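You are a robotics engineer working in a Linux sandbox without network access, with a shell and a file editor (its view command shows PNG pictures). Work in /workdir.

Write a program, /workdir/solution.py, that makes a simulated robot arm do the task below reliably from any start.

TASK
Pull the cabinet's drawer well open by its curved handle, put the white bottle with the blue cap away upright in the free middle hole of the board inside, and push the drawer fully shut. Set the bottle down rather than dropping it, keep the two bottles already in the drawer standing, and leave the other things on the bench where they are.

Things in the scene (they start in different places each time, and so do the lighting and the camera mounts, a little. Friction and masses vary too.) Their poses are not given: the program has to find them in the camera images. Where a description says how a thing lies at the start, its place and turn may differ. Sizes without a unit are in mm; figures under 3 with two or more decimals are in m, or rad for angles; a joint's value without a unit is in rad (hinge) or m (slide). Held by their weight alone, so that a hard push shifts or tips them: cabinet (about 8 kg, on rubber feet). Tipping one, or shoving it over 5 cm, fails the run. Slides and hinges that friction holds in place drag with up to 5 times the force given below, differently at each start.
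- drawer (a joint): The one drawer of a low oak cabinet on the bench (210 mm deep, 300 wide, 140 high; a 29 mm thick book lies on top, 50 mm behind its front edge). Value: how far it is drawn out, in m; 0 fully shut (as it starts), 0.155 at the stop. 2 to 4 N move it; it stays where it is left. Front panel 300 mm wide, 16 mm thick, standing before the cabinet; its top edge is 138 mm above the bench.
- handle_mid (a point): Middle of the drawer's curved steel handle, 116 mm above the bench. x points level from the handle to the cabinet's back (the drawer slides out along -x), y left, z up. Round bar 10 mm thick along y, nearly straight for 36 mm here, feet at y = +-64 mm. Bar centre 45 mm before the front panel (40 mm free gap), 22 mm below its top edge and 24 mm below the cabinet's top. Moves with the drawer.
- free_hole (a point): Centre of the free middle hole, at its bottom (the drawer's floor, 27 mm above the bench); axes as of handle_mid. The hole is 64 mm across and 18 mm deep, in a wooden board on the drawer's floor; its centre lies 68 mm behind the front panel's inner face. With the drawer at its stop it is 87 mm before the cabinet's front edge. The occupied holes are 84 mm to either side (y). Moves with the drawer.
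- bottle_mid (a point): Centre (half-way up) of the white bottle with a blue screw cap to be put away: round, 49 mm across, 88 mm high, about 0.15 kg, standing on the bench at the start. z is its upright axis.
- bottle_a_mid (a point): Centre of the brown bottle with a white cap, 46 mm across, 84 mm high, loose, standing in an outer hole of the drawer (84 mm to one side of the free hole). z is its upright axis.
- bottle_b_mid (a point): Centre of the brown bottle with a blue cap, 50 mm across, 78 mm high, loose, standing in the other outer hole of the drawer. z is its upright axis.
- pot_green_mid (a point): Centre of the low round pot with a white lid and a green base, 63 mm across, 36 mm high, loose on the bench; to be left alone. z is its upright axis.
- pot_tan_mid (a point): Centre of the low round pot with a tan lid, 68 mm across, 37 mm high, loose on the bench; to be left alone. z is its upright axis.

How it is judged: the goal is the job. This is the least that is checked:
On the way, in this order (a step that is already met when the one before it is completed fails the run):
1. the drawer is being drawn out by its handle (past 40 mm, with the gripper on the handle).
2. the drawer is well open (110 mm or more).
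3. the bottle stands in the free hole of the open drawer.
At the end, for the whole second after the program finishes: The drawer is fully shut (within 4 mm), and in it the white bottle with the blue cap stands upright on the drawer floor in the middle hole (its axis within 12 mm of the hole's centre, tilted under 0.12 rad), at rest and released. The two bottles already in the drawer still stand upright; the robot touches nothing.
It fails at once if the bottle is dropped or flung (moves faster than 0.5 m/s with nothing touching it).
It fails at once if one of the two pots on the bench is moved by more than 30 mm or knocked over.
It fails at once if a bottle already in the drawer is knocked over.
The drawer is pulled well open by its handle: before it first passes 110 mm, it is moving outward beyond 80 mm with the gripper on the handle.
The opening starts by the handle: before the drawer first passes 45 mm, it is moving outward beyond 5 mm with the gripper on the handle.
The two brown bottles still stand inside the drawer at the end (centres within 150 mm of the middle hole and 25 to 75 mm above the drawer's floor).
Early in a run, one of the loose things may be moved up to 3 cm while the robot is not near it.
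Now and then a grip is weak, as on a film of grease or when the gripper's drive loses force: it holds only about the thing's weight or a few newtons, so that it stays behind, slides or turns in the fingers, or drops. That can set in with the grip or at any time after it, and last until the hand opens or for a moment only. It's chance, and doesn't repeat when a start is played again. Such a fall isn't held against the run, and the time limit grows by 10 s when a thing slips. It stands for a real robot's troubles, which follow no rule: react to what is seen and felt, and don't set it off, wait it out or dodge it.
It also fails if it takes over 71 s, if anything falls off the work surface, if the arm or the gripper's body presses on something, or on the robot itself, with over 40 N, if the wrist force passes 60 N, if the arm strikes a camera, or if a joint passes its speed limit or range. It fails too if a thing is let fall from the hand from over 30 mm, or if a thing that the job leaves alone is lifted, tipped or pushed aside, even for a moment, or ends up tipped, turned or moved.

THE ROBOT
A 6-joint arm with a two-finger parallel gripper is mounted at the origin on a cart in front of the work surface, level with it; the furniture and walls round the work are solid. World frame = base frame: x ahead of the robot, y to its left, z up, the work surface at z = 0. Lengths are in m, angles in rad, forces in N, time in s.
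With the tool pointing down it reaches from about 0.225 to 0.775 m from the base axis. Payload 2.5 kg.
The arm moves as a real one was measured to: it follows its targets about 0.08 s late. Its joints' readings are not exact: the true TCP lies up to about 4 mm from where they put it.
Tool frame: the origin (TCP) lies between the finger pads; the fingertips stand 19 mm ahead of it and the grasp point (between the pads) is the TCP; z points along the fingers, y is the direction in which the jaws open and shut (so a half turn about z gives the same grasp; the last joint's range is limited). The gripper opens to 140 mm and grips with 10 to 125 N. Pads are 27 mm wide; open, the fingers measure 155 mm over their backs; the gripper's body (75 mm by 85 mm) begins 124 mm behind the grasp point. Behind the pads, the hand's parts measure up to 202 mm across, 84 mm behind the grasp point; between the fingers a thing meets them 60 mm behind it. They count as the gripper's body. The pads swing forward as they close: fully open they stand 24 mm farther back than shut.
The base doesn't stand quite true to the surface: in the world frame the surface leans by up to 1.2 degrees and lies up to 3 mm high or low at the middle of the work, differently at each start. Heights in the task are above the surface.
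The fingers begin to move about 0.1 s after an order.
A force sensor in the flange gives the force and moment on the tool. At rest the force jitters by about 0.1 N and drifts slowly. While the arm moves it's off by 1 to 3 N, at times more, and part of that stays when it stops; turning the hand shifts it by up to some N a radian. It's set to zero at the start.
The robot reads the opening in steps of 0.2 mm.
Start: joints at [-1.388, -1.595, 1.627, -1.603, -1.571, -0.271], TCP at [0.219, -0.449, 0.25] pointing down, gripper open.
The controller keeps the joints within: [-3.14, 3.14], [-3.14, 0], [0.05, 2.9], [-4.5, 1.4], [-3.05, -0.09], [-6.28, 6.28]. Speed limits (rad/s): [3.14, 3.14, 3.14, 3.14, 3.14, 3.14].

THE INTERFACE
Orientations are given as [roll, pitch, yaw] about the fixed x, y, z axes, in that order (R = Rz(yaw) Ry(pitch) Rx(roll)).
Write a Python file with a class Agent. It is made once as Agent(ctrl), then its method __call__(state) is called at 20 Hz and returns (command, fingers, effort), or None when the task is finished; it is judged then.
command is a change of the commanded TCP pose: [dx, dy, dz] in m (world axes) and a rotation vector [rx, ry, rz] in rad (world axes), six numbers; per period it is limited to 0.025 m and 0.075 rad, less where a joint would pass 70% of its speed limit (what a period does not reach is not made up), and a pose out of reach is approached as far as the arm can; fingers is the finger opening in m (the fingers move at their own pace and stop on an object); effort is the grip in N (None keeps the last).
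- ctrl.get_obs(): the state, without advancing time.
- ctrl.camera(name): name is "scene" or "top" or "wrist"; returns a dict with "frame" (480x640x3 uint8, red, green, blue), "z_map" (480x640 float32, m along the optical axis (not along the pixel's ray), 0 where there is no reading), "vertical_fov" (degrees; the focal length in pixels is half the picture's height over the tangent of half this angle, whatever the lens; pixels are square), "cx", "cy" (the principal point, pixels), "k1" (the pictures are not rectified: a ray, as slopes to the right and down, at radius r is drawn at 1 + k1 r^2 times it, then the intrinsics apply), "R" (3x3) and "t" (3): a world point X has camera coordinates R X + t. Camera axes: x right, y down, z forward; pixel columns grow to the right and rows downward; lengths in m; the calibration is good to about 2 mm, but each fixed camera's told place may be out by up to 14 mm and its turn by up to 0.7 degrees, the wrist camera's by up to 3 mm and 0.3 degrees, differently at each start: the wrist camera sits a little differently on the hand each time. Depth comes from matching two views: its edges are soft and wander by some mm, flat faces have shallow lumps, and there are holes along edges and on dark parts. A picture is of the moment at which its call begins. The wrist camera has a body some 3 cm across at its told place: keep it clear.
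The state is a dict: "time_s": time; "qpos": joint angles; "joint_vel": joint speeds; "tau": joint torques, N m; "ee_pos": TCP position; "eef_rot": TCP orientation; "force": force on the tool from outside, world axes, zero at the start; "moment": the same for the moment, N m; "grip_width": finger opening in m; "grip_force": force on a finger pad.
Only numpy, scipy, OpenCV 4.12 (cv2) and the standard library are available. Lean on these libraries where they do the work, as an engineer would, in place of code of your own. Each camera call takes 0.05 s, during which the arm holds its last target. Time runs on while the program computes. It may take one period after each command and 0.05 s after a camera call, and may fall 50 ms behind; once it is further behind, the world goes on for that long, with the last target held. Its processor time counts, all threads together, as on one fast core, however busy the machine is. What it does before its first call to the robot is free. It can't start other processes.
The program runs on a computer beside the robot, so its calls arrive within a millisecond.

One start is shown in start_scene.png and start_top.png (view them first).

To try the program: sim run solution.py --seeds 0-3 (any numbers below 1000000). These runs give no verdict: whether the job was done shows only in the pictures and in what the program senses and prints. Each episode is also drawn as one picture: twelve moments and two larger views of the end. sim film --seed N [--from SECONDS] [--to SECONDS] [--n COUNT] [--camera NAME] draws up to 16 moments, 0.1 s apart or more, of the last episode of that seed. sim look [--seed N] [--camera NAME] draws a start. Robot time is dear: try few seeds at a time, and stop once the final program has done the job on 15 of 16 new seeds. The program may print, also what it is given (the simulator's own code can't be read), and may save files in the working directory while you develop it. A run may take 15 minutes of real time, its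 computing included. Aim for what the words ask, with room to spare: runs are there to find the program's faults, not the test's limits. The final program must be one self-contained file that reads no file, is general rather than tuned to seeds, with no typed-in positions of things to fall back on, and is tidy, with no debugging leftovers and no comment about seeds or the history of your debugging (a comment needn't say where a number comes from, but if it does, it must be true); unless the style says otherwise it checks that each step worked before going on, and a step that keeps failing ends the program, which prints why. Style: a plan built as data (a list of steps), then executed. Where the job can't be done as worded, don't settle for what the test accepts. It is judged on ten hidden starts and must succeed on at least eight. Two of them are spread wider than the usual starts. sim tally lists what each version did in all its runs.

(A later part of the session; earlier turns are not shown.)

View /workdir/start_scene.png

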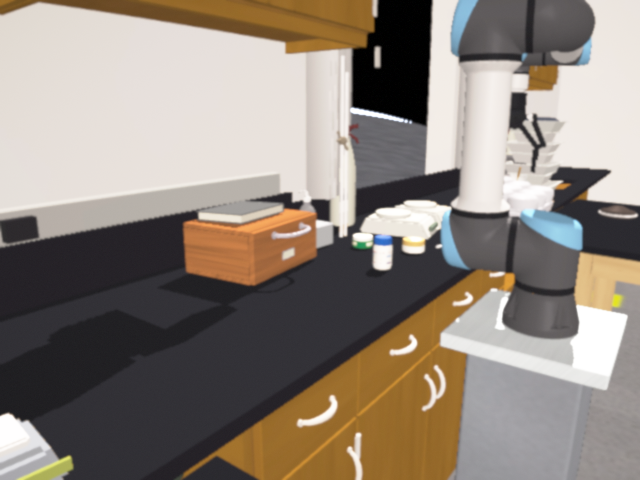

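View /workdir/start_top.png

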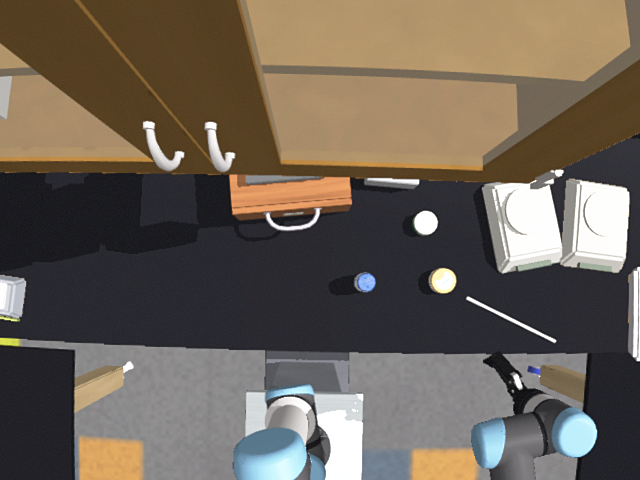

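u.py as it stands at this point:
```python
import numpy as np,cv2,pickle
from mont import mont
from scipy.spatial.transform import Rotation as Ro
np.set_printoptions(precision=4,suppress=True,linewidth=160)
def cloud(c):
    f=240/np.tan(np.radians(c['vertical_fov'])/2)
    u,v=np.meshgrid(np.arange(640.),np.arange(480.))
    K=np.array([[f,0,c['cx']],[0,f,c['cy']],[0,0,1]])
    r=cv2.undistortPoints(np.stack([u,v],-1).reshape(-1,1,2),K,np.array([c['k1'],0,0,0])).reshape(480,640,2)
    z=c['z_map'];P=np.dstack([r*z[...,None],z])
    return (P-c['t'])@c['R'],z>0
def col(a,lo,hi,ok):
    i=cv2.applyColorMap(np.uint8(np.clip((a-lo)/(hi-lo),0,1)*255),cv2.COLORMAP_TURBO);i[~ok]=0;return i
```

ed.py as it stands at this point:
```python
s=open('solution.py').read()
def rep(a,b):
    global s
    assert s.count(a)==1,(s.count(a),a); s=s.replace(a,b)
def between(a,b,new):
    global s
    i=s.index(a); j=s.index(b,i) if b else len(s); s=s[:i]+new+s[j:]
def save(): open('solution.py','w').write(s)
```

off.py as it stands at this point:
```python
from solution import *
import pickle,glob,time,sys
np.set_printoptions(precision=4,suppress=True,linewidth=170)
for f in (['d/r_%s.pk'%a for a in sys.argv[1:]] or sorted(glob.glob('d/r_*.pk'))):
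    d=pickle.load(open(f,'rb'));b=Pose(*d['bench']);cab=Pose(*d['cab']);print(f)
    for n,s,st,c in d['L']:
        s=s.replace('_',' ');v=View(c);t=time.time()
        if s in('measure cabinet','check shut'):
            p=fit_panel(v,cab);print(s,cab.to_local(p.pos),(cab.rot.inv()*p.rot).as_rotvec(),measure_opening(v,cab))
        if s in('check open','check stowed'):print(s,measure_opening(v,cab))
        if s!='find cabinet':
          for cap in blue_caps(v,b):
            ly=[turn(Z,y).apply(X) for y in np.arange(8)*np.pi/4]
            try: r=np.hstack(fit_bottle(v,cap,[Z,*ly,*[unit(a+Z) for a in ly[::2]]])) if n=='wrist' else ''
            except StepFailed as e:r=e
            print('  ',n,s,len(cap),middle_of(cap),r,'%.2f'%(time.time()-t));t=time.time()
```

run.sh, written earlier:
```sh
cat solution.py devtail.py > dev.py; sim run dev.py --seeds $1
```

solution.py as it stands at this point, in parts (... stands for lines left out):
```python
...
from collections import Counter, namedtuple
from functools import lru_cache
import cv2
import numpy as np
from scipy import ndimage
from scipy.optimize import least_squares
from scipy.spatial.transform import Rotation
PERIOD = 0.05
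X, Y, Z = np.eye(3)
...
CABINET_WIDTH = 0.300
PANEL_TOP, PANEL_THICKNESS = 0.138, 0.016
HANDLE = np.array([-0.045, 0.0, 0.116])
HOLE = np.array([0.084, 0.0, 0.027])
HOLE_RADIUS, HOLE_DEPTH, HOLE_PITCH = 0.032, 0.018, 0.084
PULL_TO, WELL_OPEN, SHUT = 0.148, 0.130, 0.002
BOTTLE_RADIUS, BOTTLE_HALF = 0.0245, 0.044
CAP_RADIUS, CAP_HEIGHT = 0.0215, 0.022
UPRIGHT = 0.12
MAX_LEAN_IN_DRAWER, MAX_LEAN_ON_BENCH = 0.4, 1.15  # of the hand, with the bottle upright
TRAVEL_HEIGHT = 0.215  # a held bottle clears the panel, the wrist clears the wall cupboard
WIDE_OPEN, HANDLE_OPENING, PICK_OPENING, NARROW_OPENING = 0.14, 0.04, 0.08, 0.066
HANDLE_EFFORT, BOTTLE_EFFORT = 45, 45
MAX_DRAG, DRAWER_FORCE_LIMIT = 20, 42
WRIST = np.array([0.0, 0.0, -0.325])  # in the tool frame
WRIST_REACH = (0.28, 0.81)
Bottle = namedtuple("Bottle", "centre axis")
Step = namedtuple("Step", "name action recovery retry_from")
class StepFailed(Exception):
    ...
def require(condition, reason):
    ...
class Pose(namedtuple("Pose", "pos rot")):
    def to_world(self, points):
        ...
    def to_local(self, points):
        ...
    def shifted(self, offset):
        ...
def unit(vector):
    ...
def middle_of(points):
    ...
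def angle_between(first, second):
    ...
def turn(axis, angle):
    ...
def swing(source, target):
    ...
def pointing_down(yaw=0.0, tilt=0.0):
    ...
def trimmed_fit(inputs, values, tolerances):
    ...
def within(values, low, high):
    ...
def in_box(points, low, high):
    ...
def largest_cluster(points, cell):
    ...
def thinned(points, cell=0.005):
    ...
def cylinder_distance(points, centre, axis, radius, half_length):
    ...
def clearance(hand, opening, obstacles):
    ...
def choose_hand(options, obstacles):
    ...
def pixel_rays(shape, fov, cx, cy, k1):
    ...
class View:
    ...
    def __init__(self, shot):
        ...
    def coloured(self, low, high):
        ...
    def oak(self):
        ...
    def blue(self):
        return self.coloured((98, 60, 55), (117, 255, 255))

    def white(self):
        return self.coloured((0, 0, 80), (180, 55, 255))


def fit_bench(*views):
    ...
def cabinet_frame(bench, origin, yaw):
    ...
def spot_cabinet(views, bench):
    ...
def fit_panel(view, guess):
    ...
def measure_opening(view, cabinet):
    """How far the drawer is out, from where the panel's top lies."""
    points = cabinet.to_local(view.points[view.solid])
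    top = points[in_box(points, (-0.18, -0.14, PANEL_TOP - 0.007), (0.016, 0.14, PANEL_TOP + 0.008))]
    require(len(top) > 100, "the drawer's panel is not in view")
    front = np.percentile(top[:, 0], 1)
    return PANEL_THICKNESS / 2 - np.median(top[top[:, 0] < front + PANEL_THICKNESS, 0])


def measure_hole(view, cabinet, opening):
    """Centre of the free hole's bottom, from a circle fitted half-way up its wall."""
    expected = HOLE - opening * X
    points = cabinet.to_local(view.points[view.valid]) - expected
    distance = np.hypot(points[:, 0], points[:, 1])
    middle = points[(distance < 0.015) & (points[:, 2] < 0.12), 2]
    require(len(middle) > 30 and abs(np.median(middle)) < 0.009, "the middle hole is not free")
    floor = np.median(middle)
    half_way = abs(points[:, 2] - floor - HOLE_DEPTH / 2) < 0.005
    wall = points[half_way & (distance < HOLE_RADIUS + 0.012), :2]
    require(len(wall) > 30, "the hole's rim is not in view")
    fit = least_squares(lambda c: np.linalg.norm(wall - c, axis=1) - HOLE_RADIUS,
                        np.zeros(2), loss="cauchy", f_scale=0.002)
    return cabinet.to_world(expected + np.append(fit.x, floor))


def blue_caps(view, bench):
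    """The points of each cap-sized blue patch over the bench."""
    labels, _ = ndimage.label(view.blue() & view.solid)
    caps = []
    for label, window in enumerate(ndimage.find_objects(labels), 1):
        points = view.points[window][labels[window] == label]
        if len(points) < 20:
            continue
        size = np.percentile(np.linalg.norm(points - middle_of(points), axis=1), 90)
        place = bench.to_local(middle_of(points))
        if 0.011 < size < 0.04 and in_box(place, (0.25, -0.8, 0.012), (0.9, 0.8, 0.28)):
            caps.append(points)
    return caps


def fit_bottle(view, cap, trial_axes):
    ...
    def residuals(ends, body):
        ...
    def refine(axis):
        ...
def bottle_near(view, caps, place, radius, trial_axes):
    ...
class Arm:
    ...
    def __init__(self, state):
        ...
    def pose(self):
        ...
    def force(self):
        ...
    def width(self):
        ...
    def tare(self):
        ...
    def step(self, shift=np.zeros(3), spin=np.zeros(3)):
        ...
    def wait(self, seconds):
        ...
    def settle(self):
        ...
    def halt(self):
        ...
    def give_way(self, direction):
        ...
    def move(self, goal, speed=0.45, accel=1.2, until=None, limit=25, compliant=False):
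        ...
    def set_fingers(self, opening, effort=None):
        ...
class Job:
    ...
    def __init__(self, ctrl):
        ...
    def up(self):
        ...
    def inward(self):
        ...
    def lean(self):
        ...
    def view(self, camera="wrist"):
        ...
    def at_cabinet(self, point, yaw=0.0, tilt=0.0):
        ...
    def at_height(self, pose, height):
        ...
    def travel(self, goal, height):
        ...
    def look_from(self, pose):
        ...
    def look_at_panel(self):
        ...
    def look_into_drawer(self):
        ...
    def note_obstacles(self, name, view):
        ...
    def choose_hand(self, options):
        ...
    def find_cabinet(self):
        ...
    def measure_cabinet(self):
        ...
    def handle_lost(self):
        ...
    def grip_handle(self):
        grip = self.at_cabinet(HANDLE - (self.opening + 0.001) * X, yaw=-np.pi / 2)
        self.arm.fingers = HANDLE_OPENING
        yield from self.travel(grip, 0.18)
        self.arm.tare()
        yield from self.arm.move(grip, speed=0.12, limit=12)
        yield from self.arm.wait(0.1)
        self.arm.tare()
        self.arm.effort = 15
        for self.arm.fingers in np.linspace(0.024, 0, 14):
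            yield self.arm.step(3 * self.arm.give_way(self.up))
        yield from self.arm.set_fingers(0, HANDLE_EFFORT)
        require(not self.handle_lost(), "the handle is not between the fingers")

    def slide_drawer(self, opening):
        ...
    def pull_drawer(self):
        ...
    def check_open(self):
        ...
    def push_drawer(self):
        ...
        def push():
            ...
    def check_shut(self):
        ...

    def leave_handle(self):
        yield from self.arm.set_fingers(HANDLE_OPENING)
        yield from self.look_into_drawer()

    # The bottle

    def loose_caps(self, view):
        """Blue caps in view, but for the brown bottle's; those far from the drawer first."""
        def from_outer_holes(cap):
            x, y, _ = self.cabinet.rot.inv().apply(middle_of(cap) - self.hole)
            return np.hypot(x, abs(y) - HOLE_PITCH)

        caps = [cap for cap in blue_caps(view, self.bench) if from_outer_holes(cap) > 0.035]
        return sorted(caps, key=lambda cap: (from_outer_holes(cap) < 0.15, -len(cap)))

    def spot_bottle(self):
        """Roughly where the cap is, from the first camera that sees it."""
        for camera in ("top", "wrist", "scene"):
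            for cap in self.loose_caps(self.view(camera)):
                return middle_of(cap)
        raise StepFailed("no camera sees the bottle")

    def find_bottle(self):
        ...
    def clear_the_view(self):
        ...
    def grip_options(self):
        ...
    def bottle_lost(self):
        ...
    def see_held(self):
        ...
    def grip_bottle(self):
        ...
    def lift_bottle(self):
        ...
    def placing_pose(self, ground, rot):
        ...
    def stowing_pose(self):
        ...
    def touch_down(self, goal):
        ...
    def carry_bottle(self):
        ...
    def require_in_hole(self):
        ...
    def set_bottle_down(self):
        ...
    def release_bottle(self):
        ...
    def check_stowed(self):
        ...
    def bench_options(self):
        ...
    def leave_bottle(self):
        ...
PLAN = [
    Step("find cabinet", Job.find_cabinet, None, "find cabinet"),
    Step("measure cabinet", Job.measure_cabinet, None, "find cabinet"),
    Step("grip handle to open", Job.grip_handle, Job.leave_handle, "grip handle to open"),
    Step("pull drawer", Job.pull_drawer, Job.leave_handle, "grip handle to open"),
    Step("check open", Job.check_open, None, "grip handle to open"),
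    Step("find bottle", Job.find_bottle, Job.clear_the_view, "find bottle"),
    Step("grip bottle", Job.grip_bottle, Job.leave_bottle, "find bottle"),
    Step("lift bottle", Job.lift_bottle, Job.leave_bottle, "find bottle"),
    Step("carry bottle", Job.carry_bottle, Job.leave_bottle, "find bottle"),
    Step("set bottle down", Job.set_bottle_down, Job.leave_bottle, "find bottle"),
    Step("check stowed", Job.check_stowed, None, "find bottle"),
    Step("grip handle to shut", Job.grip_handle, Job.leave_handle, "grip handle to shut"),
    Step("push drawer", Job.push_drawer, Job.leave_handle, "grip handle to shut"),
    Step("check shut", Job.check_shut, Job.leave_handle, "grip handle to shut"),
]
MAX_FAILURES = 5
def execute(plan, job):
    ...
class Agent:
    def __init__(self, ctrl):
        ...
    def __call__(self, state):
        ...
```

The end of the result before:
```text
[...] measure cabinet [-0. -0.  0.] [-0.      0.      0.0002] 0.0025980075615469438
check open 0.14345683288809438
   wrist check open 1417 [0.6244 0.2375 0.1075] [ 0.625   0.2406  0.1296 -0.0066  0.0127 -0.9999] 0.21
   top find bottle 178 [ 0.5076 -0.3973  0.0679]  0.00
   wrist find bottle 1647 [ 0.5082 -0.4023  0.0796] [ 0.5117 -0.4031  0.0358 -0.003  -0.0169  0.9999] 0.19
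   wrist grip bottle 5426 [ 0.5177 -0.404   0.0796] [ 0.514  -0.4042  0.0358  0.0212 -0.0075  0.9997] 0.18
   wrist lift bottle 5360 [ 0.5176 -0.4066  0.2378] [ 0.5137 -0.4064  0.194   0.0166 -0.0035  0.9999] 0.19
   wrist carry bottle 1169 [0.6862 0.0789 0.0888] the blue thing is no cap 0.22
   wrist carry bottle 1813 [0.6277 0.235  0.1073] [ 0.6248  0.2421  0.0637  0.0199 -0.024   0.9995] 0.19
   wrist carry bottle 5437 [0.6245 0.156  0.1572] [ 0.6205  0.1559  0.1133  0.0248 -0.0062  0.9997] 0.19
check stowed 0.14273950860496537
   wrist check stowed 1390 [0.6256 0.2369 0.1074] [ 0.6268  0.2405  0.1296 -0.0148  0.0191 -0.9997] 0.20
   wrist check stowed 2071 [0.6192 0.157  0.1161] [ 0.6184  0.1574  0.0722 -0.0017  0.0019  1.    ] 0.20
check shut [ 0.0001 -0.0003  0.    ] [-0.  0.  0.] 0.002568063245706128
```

```bash
cd /workdir; cat > a.py <<'E'
from u import *
from solution import *
ims=[]
for k,ii in(('010837',(4,5,10)),('015550',(4,5))):
  d=pickle.load(open('d/r_%s.pk'%k,'rb'));cab=Pose(*d['cab'])
  for i in ii:
    c=d['L'][i][3];v=View(c);im=c['frame'][...,::-1].copy();m=v.coloured((90,30,50),(135,255,255))&v.solid
    if k=='010837':
        ims+=[im.copy()];im[v.blue()&v.solid]=(0,0,255);ims+=[im]
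    l,n=ndimage.label(m)
    for j in range(1,n+1):
        if (l==j).sum()>100:print(k,i,(l==j).sum(),np.median(v.points[l==j],0),np.percentile(v.hsv[l==j],[10,50,90],axis=0).T.ravel())
    if i!=5:
        p=cab.to_local(v.points[v.valid]);p=p[in_box(p,(-.18,-.14,.12),(-.1,.14,.15))]
        print([(int(x*1e3),int(k.sum()),round(float(np.median(p[k,2]))*1e3,1)) for x in np.arange(-.154,-.124,.002) if (k:=abs(p[:,0]-x)<.001).any()])
mont(ims,'m.png')
E
python3 a.py
```

View /workdir/m.png

```text
010837 4 6119 [0.5671 0.1525 0.0865] [124. 127. 131.  46.  53.  58.  93.  97. 100.]
010837 4 1916 [0.5072 0.0604 0.1057] [112. 114. 118.  33.  46.  65. 131. 221. 224.]
010837 4 2647 [-0.5149  1.1575 -0.8957] [104. 106. 108.  38.  41.  45. 115. 118. 122.]
[(-154, 10, 121.2), (-152, 24, 124.9), (-150, 24, 129.1), (-148, 25, 132.5), (-146, 119, 137.5), (-144, 306, 138.9), (-142, 388, 139.1), (-139, 387, 139.2), (-137, 413, 139.2), (-135, 437, 139.3), (-133, 595, 138.8), (-131, 1960, 130.8), (-129, 196, 131.8), (-127, 28, 141.2), (-125, 7, 130.6)]
Traceback (most recent call last):
  File "/workdir/a.py", line 8, in <module>
    if k=='010837':
       ^^^^^^^^^^^
ValueError: The truth value of an array with more than one element is ambiguous. Use a.any() or a.all()
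```

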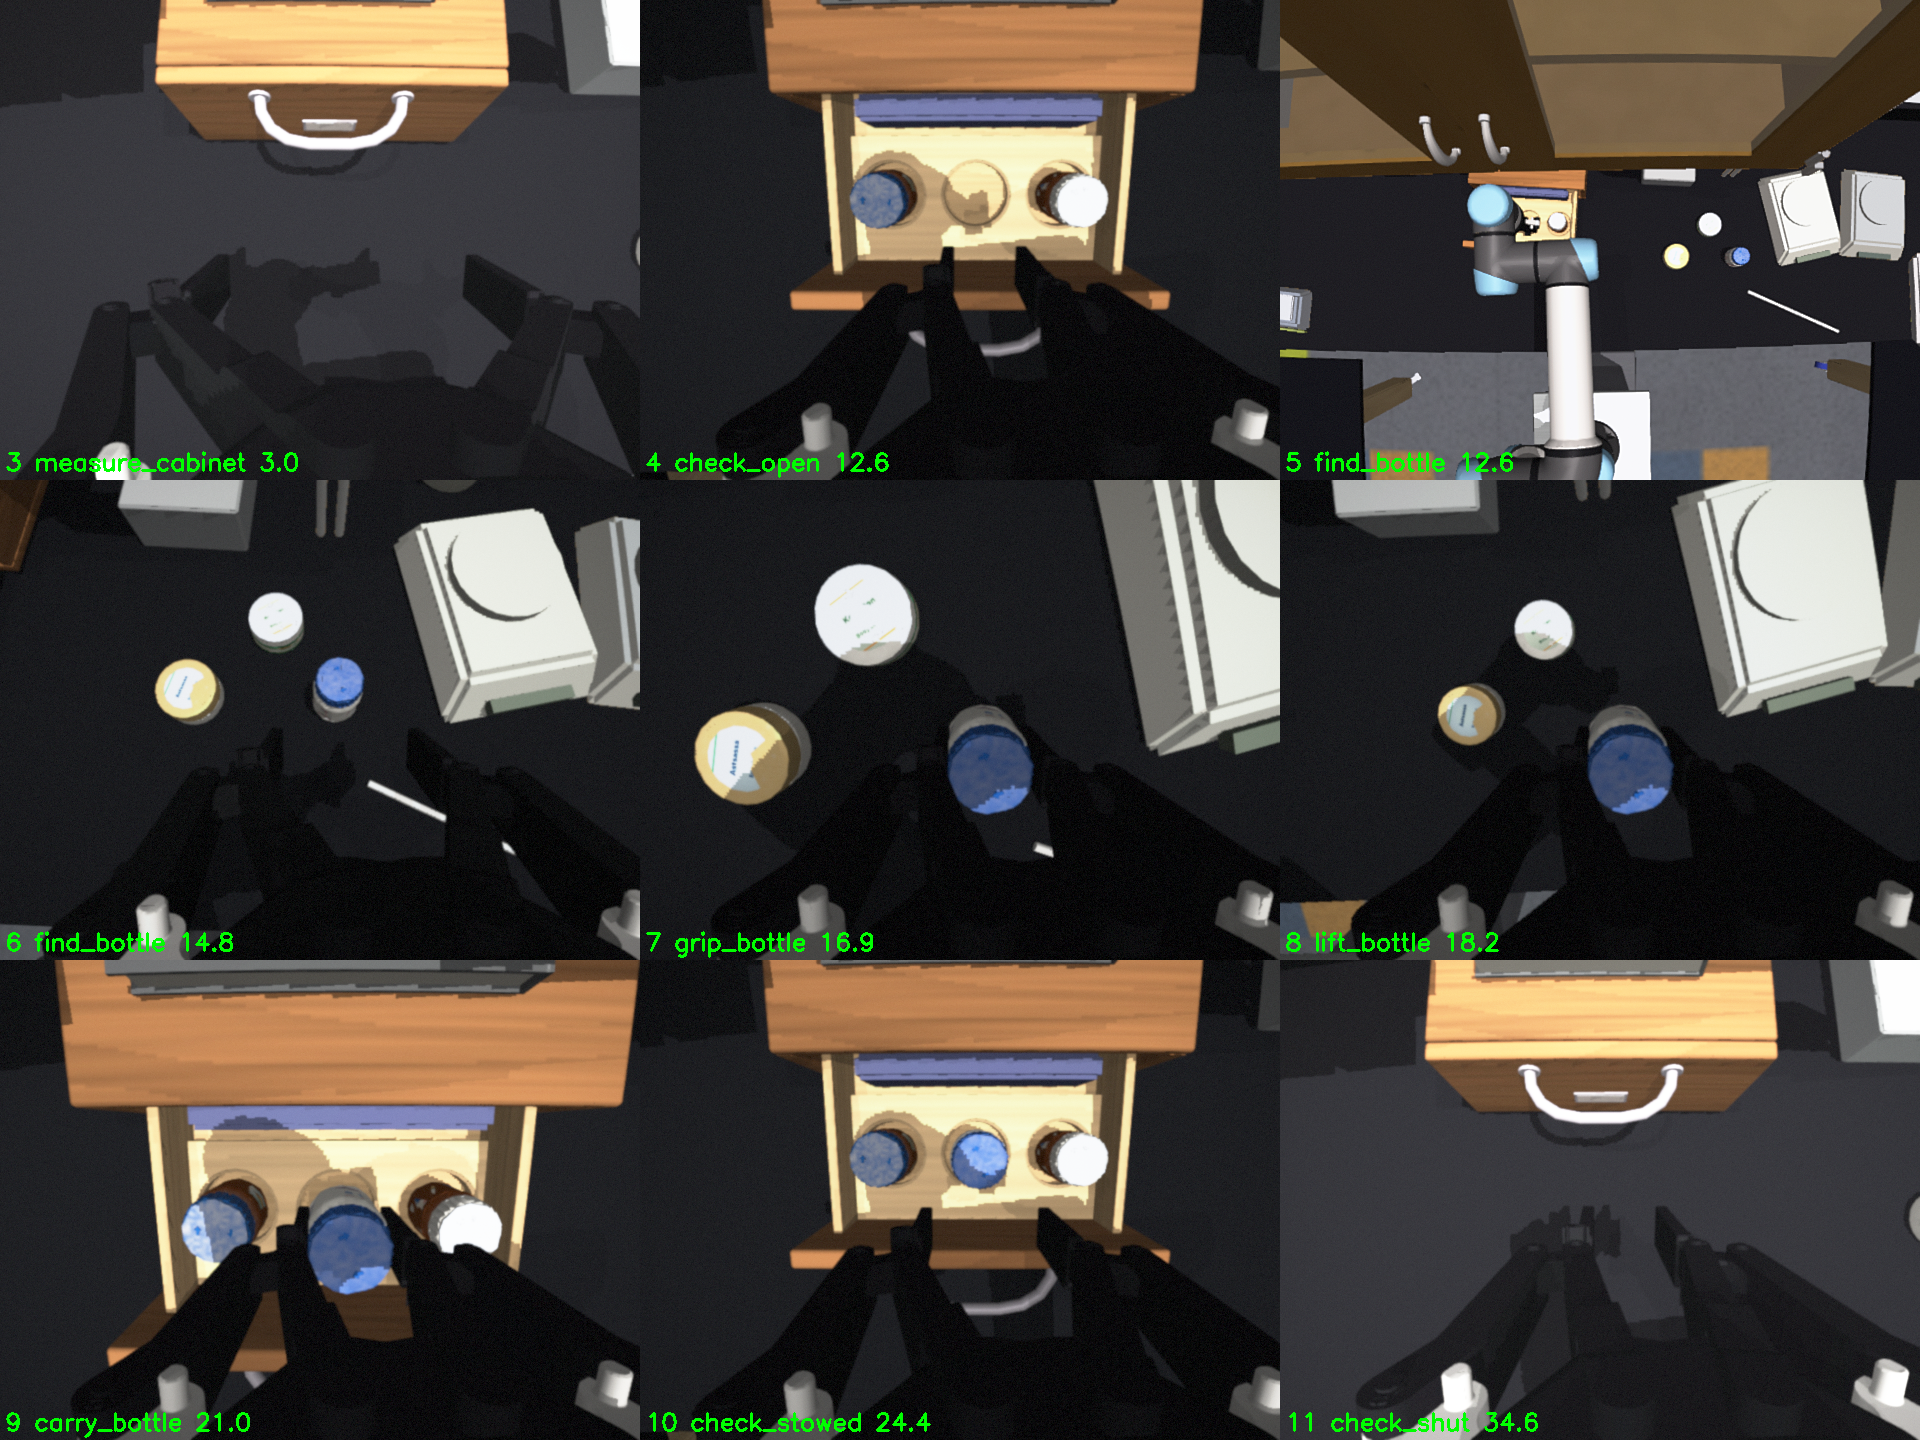

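```bash
cd /workdir; sed -i '/if i!=5/,/any()/d' a.py; python3 a.py
```

View /workdir/m.png

```text
010837 4 6119 [0.5671 0.1525 0.0865] [124. 127. 131.  46.  53.  58.  93.  97. 100.]
010837 4 1916 [0.5072 0.0604 0.1057] [112. 114. 118.  33.  46.  65. 131. 221. 224.]
010837 4 2647 [-0.5149  1.1575 -0.8957] [104. 106. 108.  38.  41.  45. 115. 118. 122.]
010837 5 612 [0.5579 0.1696 0.0776] [116.  117.  120.   71.1  80.   89.   73.   98.  100. ]
010837 5 227 [0.4973 0.0725 0.0988] [109.  111.  112.   44.   62.   94.4 129.  225.  230. ]
010837 5 242 [ 0.4817 -0.4645  0.0726] [109.  110.5 111.   92.  112.  158.6 102.1 231.  236. ]
010837 5 1517 [0.4516 0.1422 0.5652] [ 97.  97. 101.  69.  72.  90. 148. 245. 246.]
010837 5 680 [ 0.3652 -0.0134  0.5424] [ 97.  98. 101.  70.  81.  90. 193. 234. 245.]
010837 5 550 [0.3178 0.1488 0.5463] [ 97.   99.  101.   75.   82.   90.  211.  234.5 242. ]
010837 5 1732 [-0.4202 -0.3363 -0.9042] [103. 105. 106.  40.  44.  47. 119. 122. 125.]
010837 5 118 [ 0.0074 -0.0271  0.2092] [ 97.   99.  102.   76.   82.   90.  150.7 234.5 242. ]
010837 10 6133 [0.5672 0.1523 0.0865] [123. 126. 131.  45.  53.  59.  97. 100. 103.]
010837 10 1882 [0.5074 0.061  0.1056] [111. 113. 118.  33.  45.  65. 126. 225. 228.]
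010837 10 2178 [0.4935 0.1415 0.115 ] [111. 112. 113.  75.  87. 100. 225. 232. 235.]
010837 10 2621 [-0.512   1.1572 -0.8956] [104. 106. 108.  38.  41.  44. 119. 122. 126.]
015550 4 6209 [0.6939 0.1543 0.089 ] [116. 117. 118.  76.  79.  82.  91. 171. 179.]
015550 4 2258 [0.6256 0.2389 0.1075] [108.  110.  112.   47.   67.  130.3 100.7 144.  148. ]
015550 5 479 [0.6899 0.1234 0.0778] [117.  119.  119.   77.   79.   90.   82.8 160.  181. ]
015550 5 1225 [0.574  0.1456 0.5622] [ 97.   98.  102.   61.   66.   94.  125.4 249.  250. ]
015550 5 587 [ 0.49   -0.0137  0.541 ] [ 97.  100.  103.   62.   85.   94.  186.6 235.  250. ]
015550 5 186 [ 0.5075 -0.3966  0.0678] [110.  110.  112.   91.5 113.  157.5  92.5 241.  247. ]
015550 5 567 [0.4443 0.1488 0.5406] [ 97. 100. 102.  63.  84.  94. 191. 236. 250.]
015550 5 127 [0.3554 0.8373 0.051 ] [111.  112.  113.   30.   33.   35.  169.6 187.  192. ]
015550 5 1363 [-0.3661 -0.3412 -0.9262] [107.  108.  110.   51.   67.   70.8 108.  111.  115. ]
015550 5 175 [ 0.0096 -0.0396  0.21  ] [ 97. 101. 103.  65.  88.  95. 101. 232. 249.]
015550 5 356 [0.1411 0.1792 0.5975] [102. 102. 103.  90.  93.  95. 105. 165. 202.]
```

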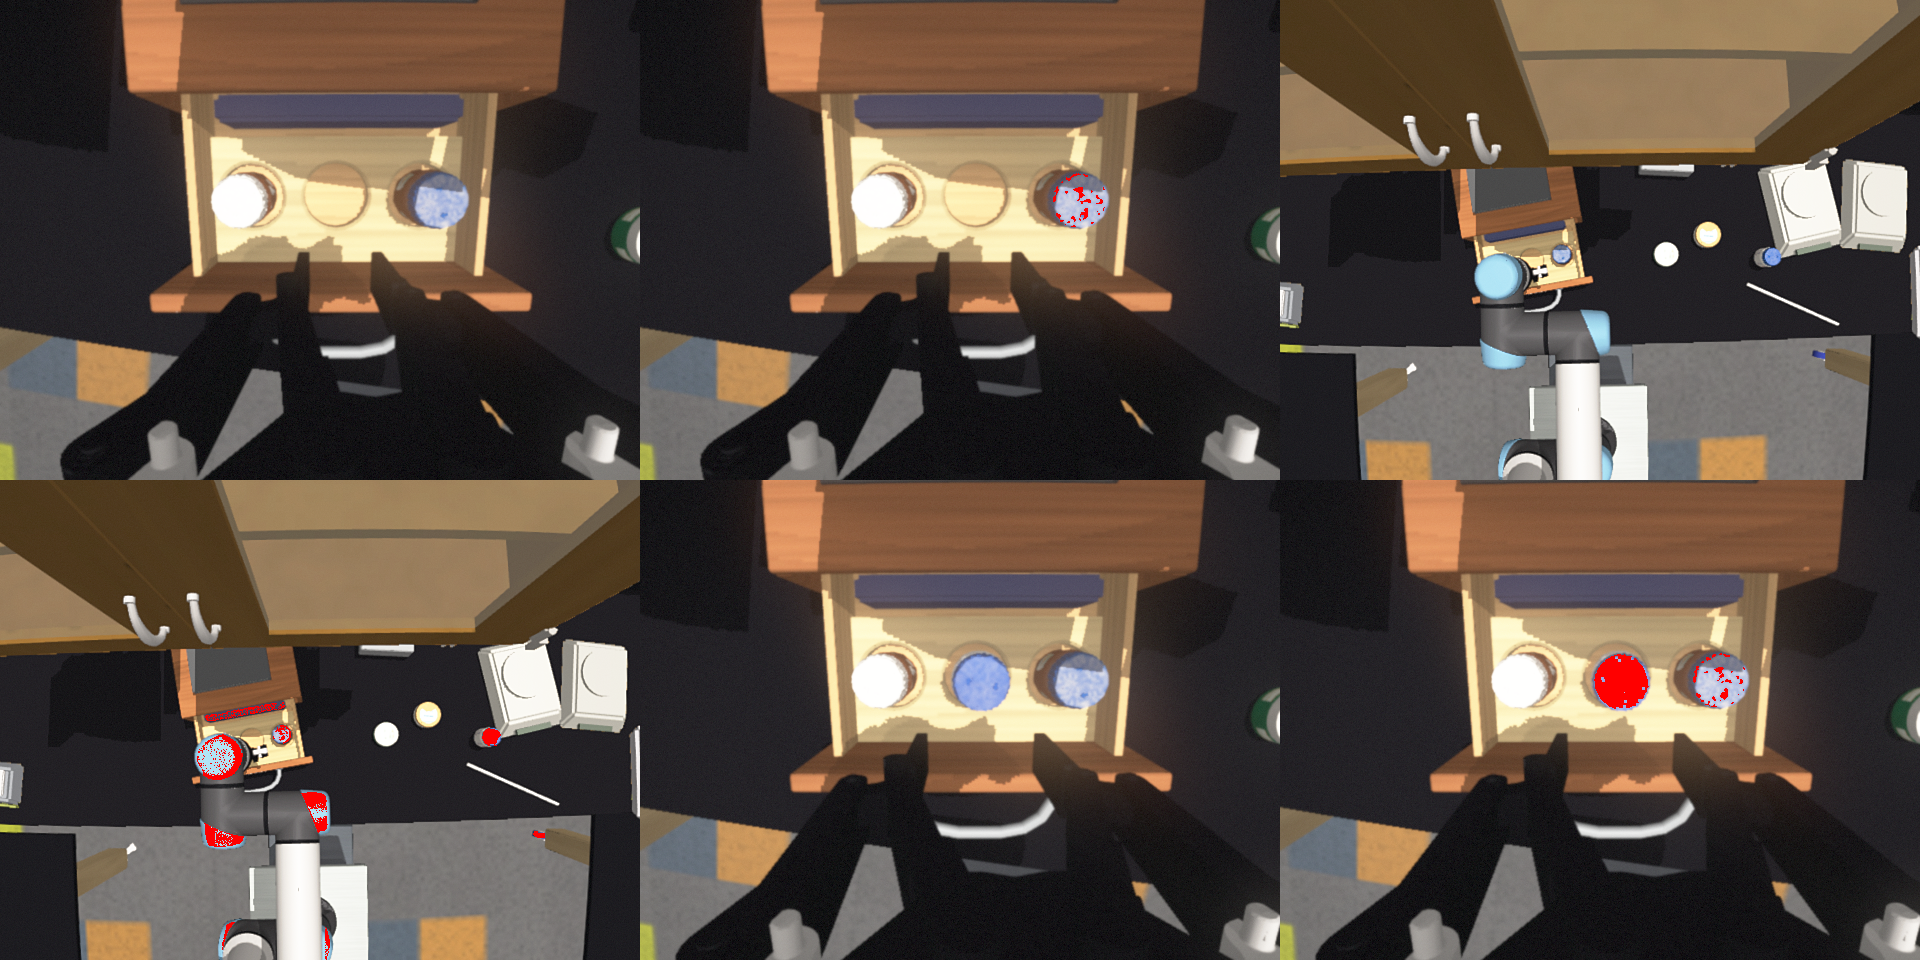

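```bash
cd /workdir; cat > e2.py <<'E'
from ed import *
rep("        return self.coloured((98, 60, 55), (117, 255, 255))","""        chroma = self.hsv[..., 1] / 255 * self.hsv[..., 2]
        return self.coloured((100, 45, 0), (130, 255, 255)) & (chroma > 22)""")
rep("(180, 55, 255))","(180, 55, 255)) & ~self.blue()")
rep("def blue_caps(view, bench):","def blue_caps(view, bench, max_hue=125):")
rep('''        points = view.points[window][labels[window] == label]
        if len(points) < 20:''','''        patch = labels[window] == label
        points = view.points[window][patch]
        if len(points) < 20 or np.median(view.hsv[window][patch, 0]) > max_hue:''')
rep("def loose_caps(self, view):","def loose_caps(self, view, **colour):")
rep("caps = [cap for cap in blue_caps(view, self.bench) if from_outer_holes(cap) > 0.035]","caps = [c for c in blue_caps(view, self.bench, **colour) if from_outer_holes(c) > 0.035]")
rep("self.loose_caps(self.view(camera)):","self.loose_caps(self.view(camera), max_hue=115):  # blue, not violet")
rep('''    front = np.percentile(top[:, 0], 1)
    return PANEL_THICKNESS / 2 - np.median(top[top[:, 0] < front + PANEL_THICKNESS, 0])''','''    top = top[top[:, 0] < np.percentile(top[:, 0], 1) + PANEL_THICKNESS]
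    flat = top[top[:, 2] > np.percentile(top[:, 2], 80) - 0.002]
    return PANEL_THICKNESS / 2 - np.percentile(flat[:, 0], (1, 99)).mean()''')
rep('''    points = cabinet.to_local(view.points[view.solid])
    top =''','''    points = cabinet.to_local(view.points[view.valid])
    top =''')
rep("HANDLE - (self.opening + 0.001) * X","HANDLE - (self.opening + 0.002) * X")
save()
E
python3 e2.py; python3 off.py | grep -v "^  "; sh run.sh 10-13
```

```text
d/r_010837.pk
measure cabinet [ 0.  0. -0.] [-0.  0.  0.] 0.00040814429329807077
check open 0.14642173184384427
check stowed 0.14669003405781308
check shut [-0.0003  0.0001  0.    ] [ 0.     -0.      0.0002] 0.0009333920018899664
d/r_015550.pk
measure cabinet [-0. -0.  0.] [-0.      0.      0.0002] 0.00045845613961254666
check open 0.14562014788891986
check stowed 0.14455843092134457
check shut [ 0.0001 -0.0003  0.    ] [-0.  0.  0.] 0.0004350531897024685
seed 10: ran (40.33 s, 0.23 s of it while the program computed)
  peaks (forces smoothed over 0.04 s; joint_speed as a share of its limit): {'wrist_N': 23.66, 'joint_speed': 0.53}
  printed:
      0.2 find cabinet             w140.1 cabinet [ 0.556   0.2289  0.0003  0.0029  0.0208 -0.3512] opening 0.0
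      3.1 measure cabinet          w140.1
    Step 'measure cabinet' failed: the panel is not wholly in view.
      3.5 find cabinet             w140.1 cabinet [ 0.5621  0.2121  0.0007 -0.0004  0.013  -0.2419]
      4.3 measure cabinet          w140.1 cabinet [ 0.5955  0.1706 -0.0001  0.0031  0.0132  0.0165]
      8.1 grip handle to open      w7.4
     11.1 pull drawer              w40.0
     13.8 check open               w40.0 opening 0.1483 hole [-0.001  -0.0018 -0.0006]
     16.1 find bottle              w140.1 bottle [ 0.5515 -0.4529  0.0392  0.025  -0.018   0.9995]
     19.4 grip bottle              w45.5 bottle [ 0.5518 -0.4501  0.0404  0.0371 -0.0133  0.9992] held [ 0.0001 -0.003   0.0132  0.0245  0.0111 -0.9996]
     21.1 lift bottle              w45.5 bottle [ 0.5542 -0.451   0.2004  0.0358 -0.0153  0.9992] held [ 0.0005 -0.0024  0.0133  0.0228  0.0128 -0.9997]
     23.9 carry bottle             w45.1 bottle [ 0.5324  0.1679  0.1965  0.03   -0.0165  0.9994] held [ 0.     -0.003   0.0191  0.0389  0.014  -0.9991]
     26.5 set bottle down          w66.0 b-hole [ 0.0004  0.0001  0.0449 -0.0051 -0.0076  1.    ]
     28.0 check stowed             w66.0 opening 0.1483 hole [-0.001  -0.0018 -0.0006] b-hole [ 0.0013 -0.0005  0.0443  0.0127 -0.008   0.9999]
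     32.0 grip handle to shut      w7.4
     36.2 push drawer              w40.0
     38.9 check shut               w40.0 opening 0.0015
    Done: the bottle is put away and the drawer is shut.
    ID 027028
seed 11: ran (39.59 s, 0.29 s of it while the program computed)
  peaks (forces smoothed over 0.04 s; joint_speed as a share of its limit): {'wrist_N': 21.43, 'joint_speed': 0.61}
  printed:
      0.2 find cabinet             w140.1 cabinet [ 0.4932  0.0931 -0.009  -0.0067  0.0022 -0.1716] opening 0.0
      2.6 measure cabinet          w140.1 cabinet [ 0.5281  0.0811 -0.009  -0.0094 -0.0001 -0.1741]
      6.7 grip handle to open      w7.4
      9.7 pull drawer              w40.0
     12.5 check open               w40.0 opening 0.1491 hole [-0.0009 -0.0006  0.0022]
     14.2 find bottle              w140.1 bottle [ 0.3795 -0.2436  0.0379 -0.0004  0.0013  1.    ]
     19.0 grip bottle              w45.5 bottle [ 0.3803 -0.2437  0.0394  0.0047  0.0238  0.9997] held [ 0.0002  0.0006  0.0129  0.0139  0.0027 -0.9999]
     20.7 lift bottle              w45.5 bottle [ 0.3808 -0.2418  0.1964 -0.0076  0.0192  0.9998] held [ 0.0004  0.001   0.0128  0.009  -0.0096 -0.9999]
     23.0 carry bottle             w45.5 bottle [0.463  0.0945 0.193  0.0171 0.016  0.9997] held [ 0.0001  0.0004  0.0129  0.0228 -0.0093 -0.9997]
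     25.6 set bottle down          w66.0 b-hole [ 0.0005 -0.0003  0.0447 -0.0101  0.0087  0.9999]
     27.2 check stowed             w66.0 opening 0.149 hole [-0.0009 -0.0006  0.0022] b-hole [ 0.0002 -0.0017  0.0443 -0.0021  0.0134  0.9999]
     31.2 grip handle to shut      w7.4
     35.5 push drawer              w40.0
     38.2 check shut               w40.0 opening 0.0002
    Done: the bottle is put away and the drawer is shut.
    ID 030583
seed 12: ran (37.75 s, 0.3 s of it while the program computed)
  peaks (forces smoothed over 0.04 s; joint_speed as a share of its limit): {'wrist_N': 20.37, 'joint_speed': 0.57}
  printed:
      0.2 find cabinet             w140.1 cabinet [ 0.5412  0.2566 -0.0006 -0.0048 -0.0091 -0.1998] opening 0.0
      3.2 measure cabinet          w140.1 cabinet [ 0.5657  0.2385 -0.0005 -0.0072 -0.0118 -0.1183]
      7.2 grip handle to open      w7.1
     10.2 pull drawer              w40.0
     13.0 check open               w40.0 opening 0.1468 hole [-0.0007 -0.0006 -0.0004]
     14.8 find bottle              w140.1 bottle [ 0.533  -0.1628  0.0463 -0.0062  0.0283  0.9996]
     17.9 grip bottle              w45.3 bottle [ 0.5359 -0.1628  0.0475 -0.0064  0.0178  0.9998] held [ 0.0027 -0.0001  0.0133  0.0053 -0.0088 -0.9999]
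     19.6 lift bottle              w45.3 bottle [ 0.5336 -0.1607  0.2042 -0.0002  0.011   0.9999] held [ 0.0023 -0.0007  0.0133  0.0109 -0.0024 -0.9999]
     21.4 carry bottle             w45.3 bottle [ 0.5003  0.2468  0.2004 -0.0139  0.0102  0.9999] held [ 0.0024 -0.0004  0.0133  0.0073 -0.0011 -1.    ]
     24.0 set bottle down          w66.0 b-hole [ 0.001   0.0006  0.0447 -0.002  -0.0032  1.    ]
     25.6 check stowed             w66.0 opening 0.1459 hole [-0.0007 -0.0006 -0.0004] b-hole [-0.0008 -0.0006  0.0443 -0.0009  0.0148  0.9999]
     29.6 grip handle to shut      w7.1
     33.6 push drawer              w40.0
     36.3 check shut               w40.0 opening 0.0006
    Done: the bottle is put away and the drawer is shut.
    ID 037052
seed 13: ran (32.91 s, 0.26 s of it while the program computed)
  peaks (forces smoothed over 0.04 s; joint_speed as a share of its limit): {'wrist_N': 49.14, 'joint_speed': 0.5}
  printed:
      0.2 find cabinet             w140.1 cabinet [ 0.5814  0.2669 -0.0028  0.0013  0.02   -0.1028] opening 0.0
      3.1 measure cabinet          w140.1 cabinet [ 0.6251  0.2502  0.0008  0.0052  0.0121 -0.0719]
      7.2 grip handle to open      w7.1
     10.2 pull drawer              w40.0
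     13.0 check open               w40.0 opening 0.1453 hole [-0.0009 -0.0009  0.0004]
     15.1 find bottle              w140.1 bottle [ 0.4857 -0.3222  0.0638  0.1114  0.9886  0.1018]
     20.0 grip bottle              w45.1 bottle [ 0.4886 -0.3054  0.044   0.0098  0.0193  0.9998] held [ 0.0263  0.0012  0.0088 -0.7    -0.0044 -0.7141]
     21.6 lift bottle              w45.1 bottle [ 0.4906 -0.306   0.1889  0.0094  0.0159  0.9998] held [ 0.0264  0.0015  0.0088 -0.702  -0.0046 -0.7121]
    Step 'lift bottle' failed: the bottle is held too askew for the drawer.
    Recovery from 'lift bottle' failed: the hand met unexpected resistance.
    Recovery from 'lift bottle' failed: the hand met unexpected resistance.
    Recovery from 'lift bottle' failed: the hand met unexpected resistance.
    Recovery from 'lift bottle' failed: the hand met unexpected resistance.
    Giving up: 'lift bottle' keeps failing because the hand met unexpected resistance.
    ID 000898
seed 10 drawn, picture: /workdir/pics/film_9_10.png
seed 11 drawn, picture: /workdir/pics/film_9_11.png
seed 12 drawn, picture: /workdir/pics/film_9_12.png
seed 13 drawn, picture: /workdir/pics/film_9_13.png
4 run
```

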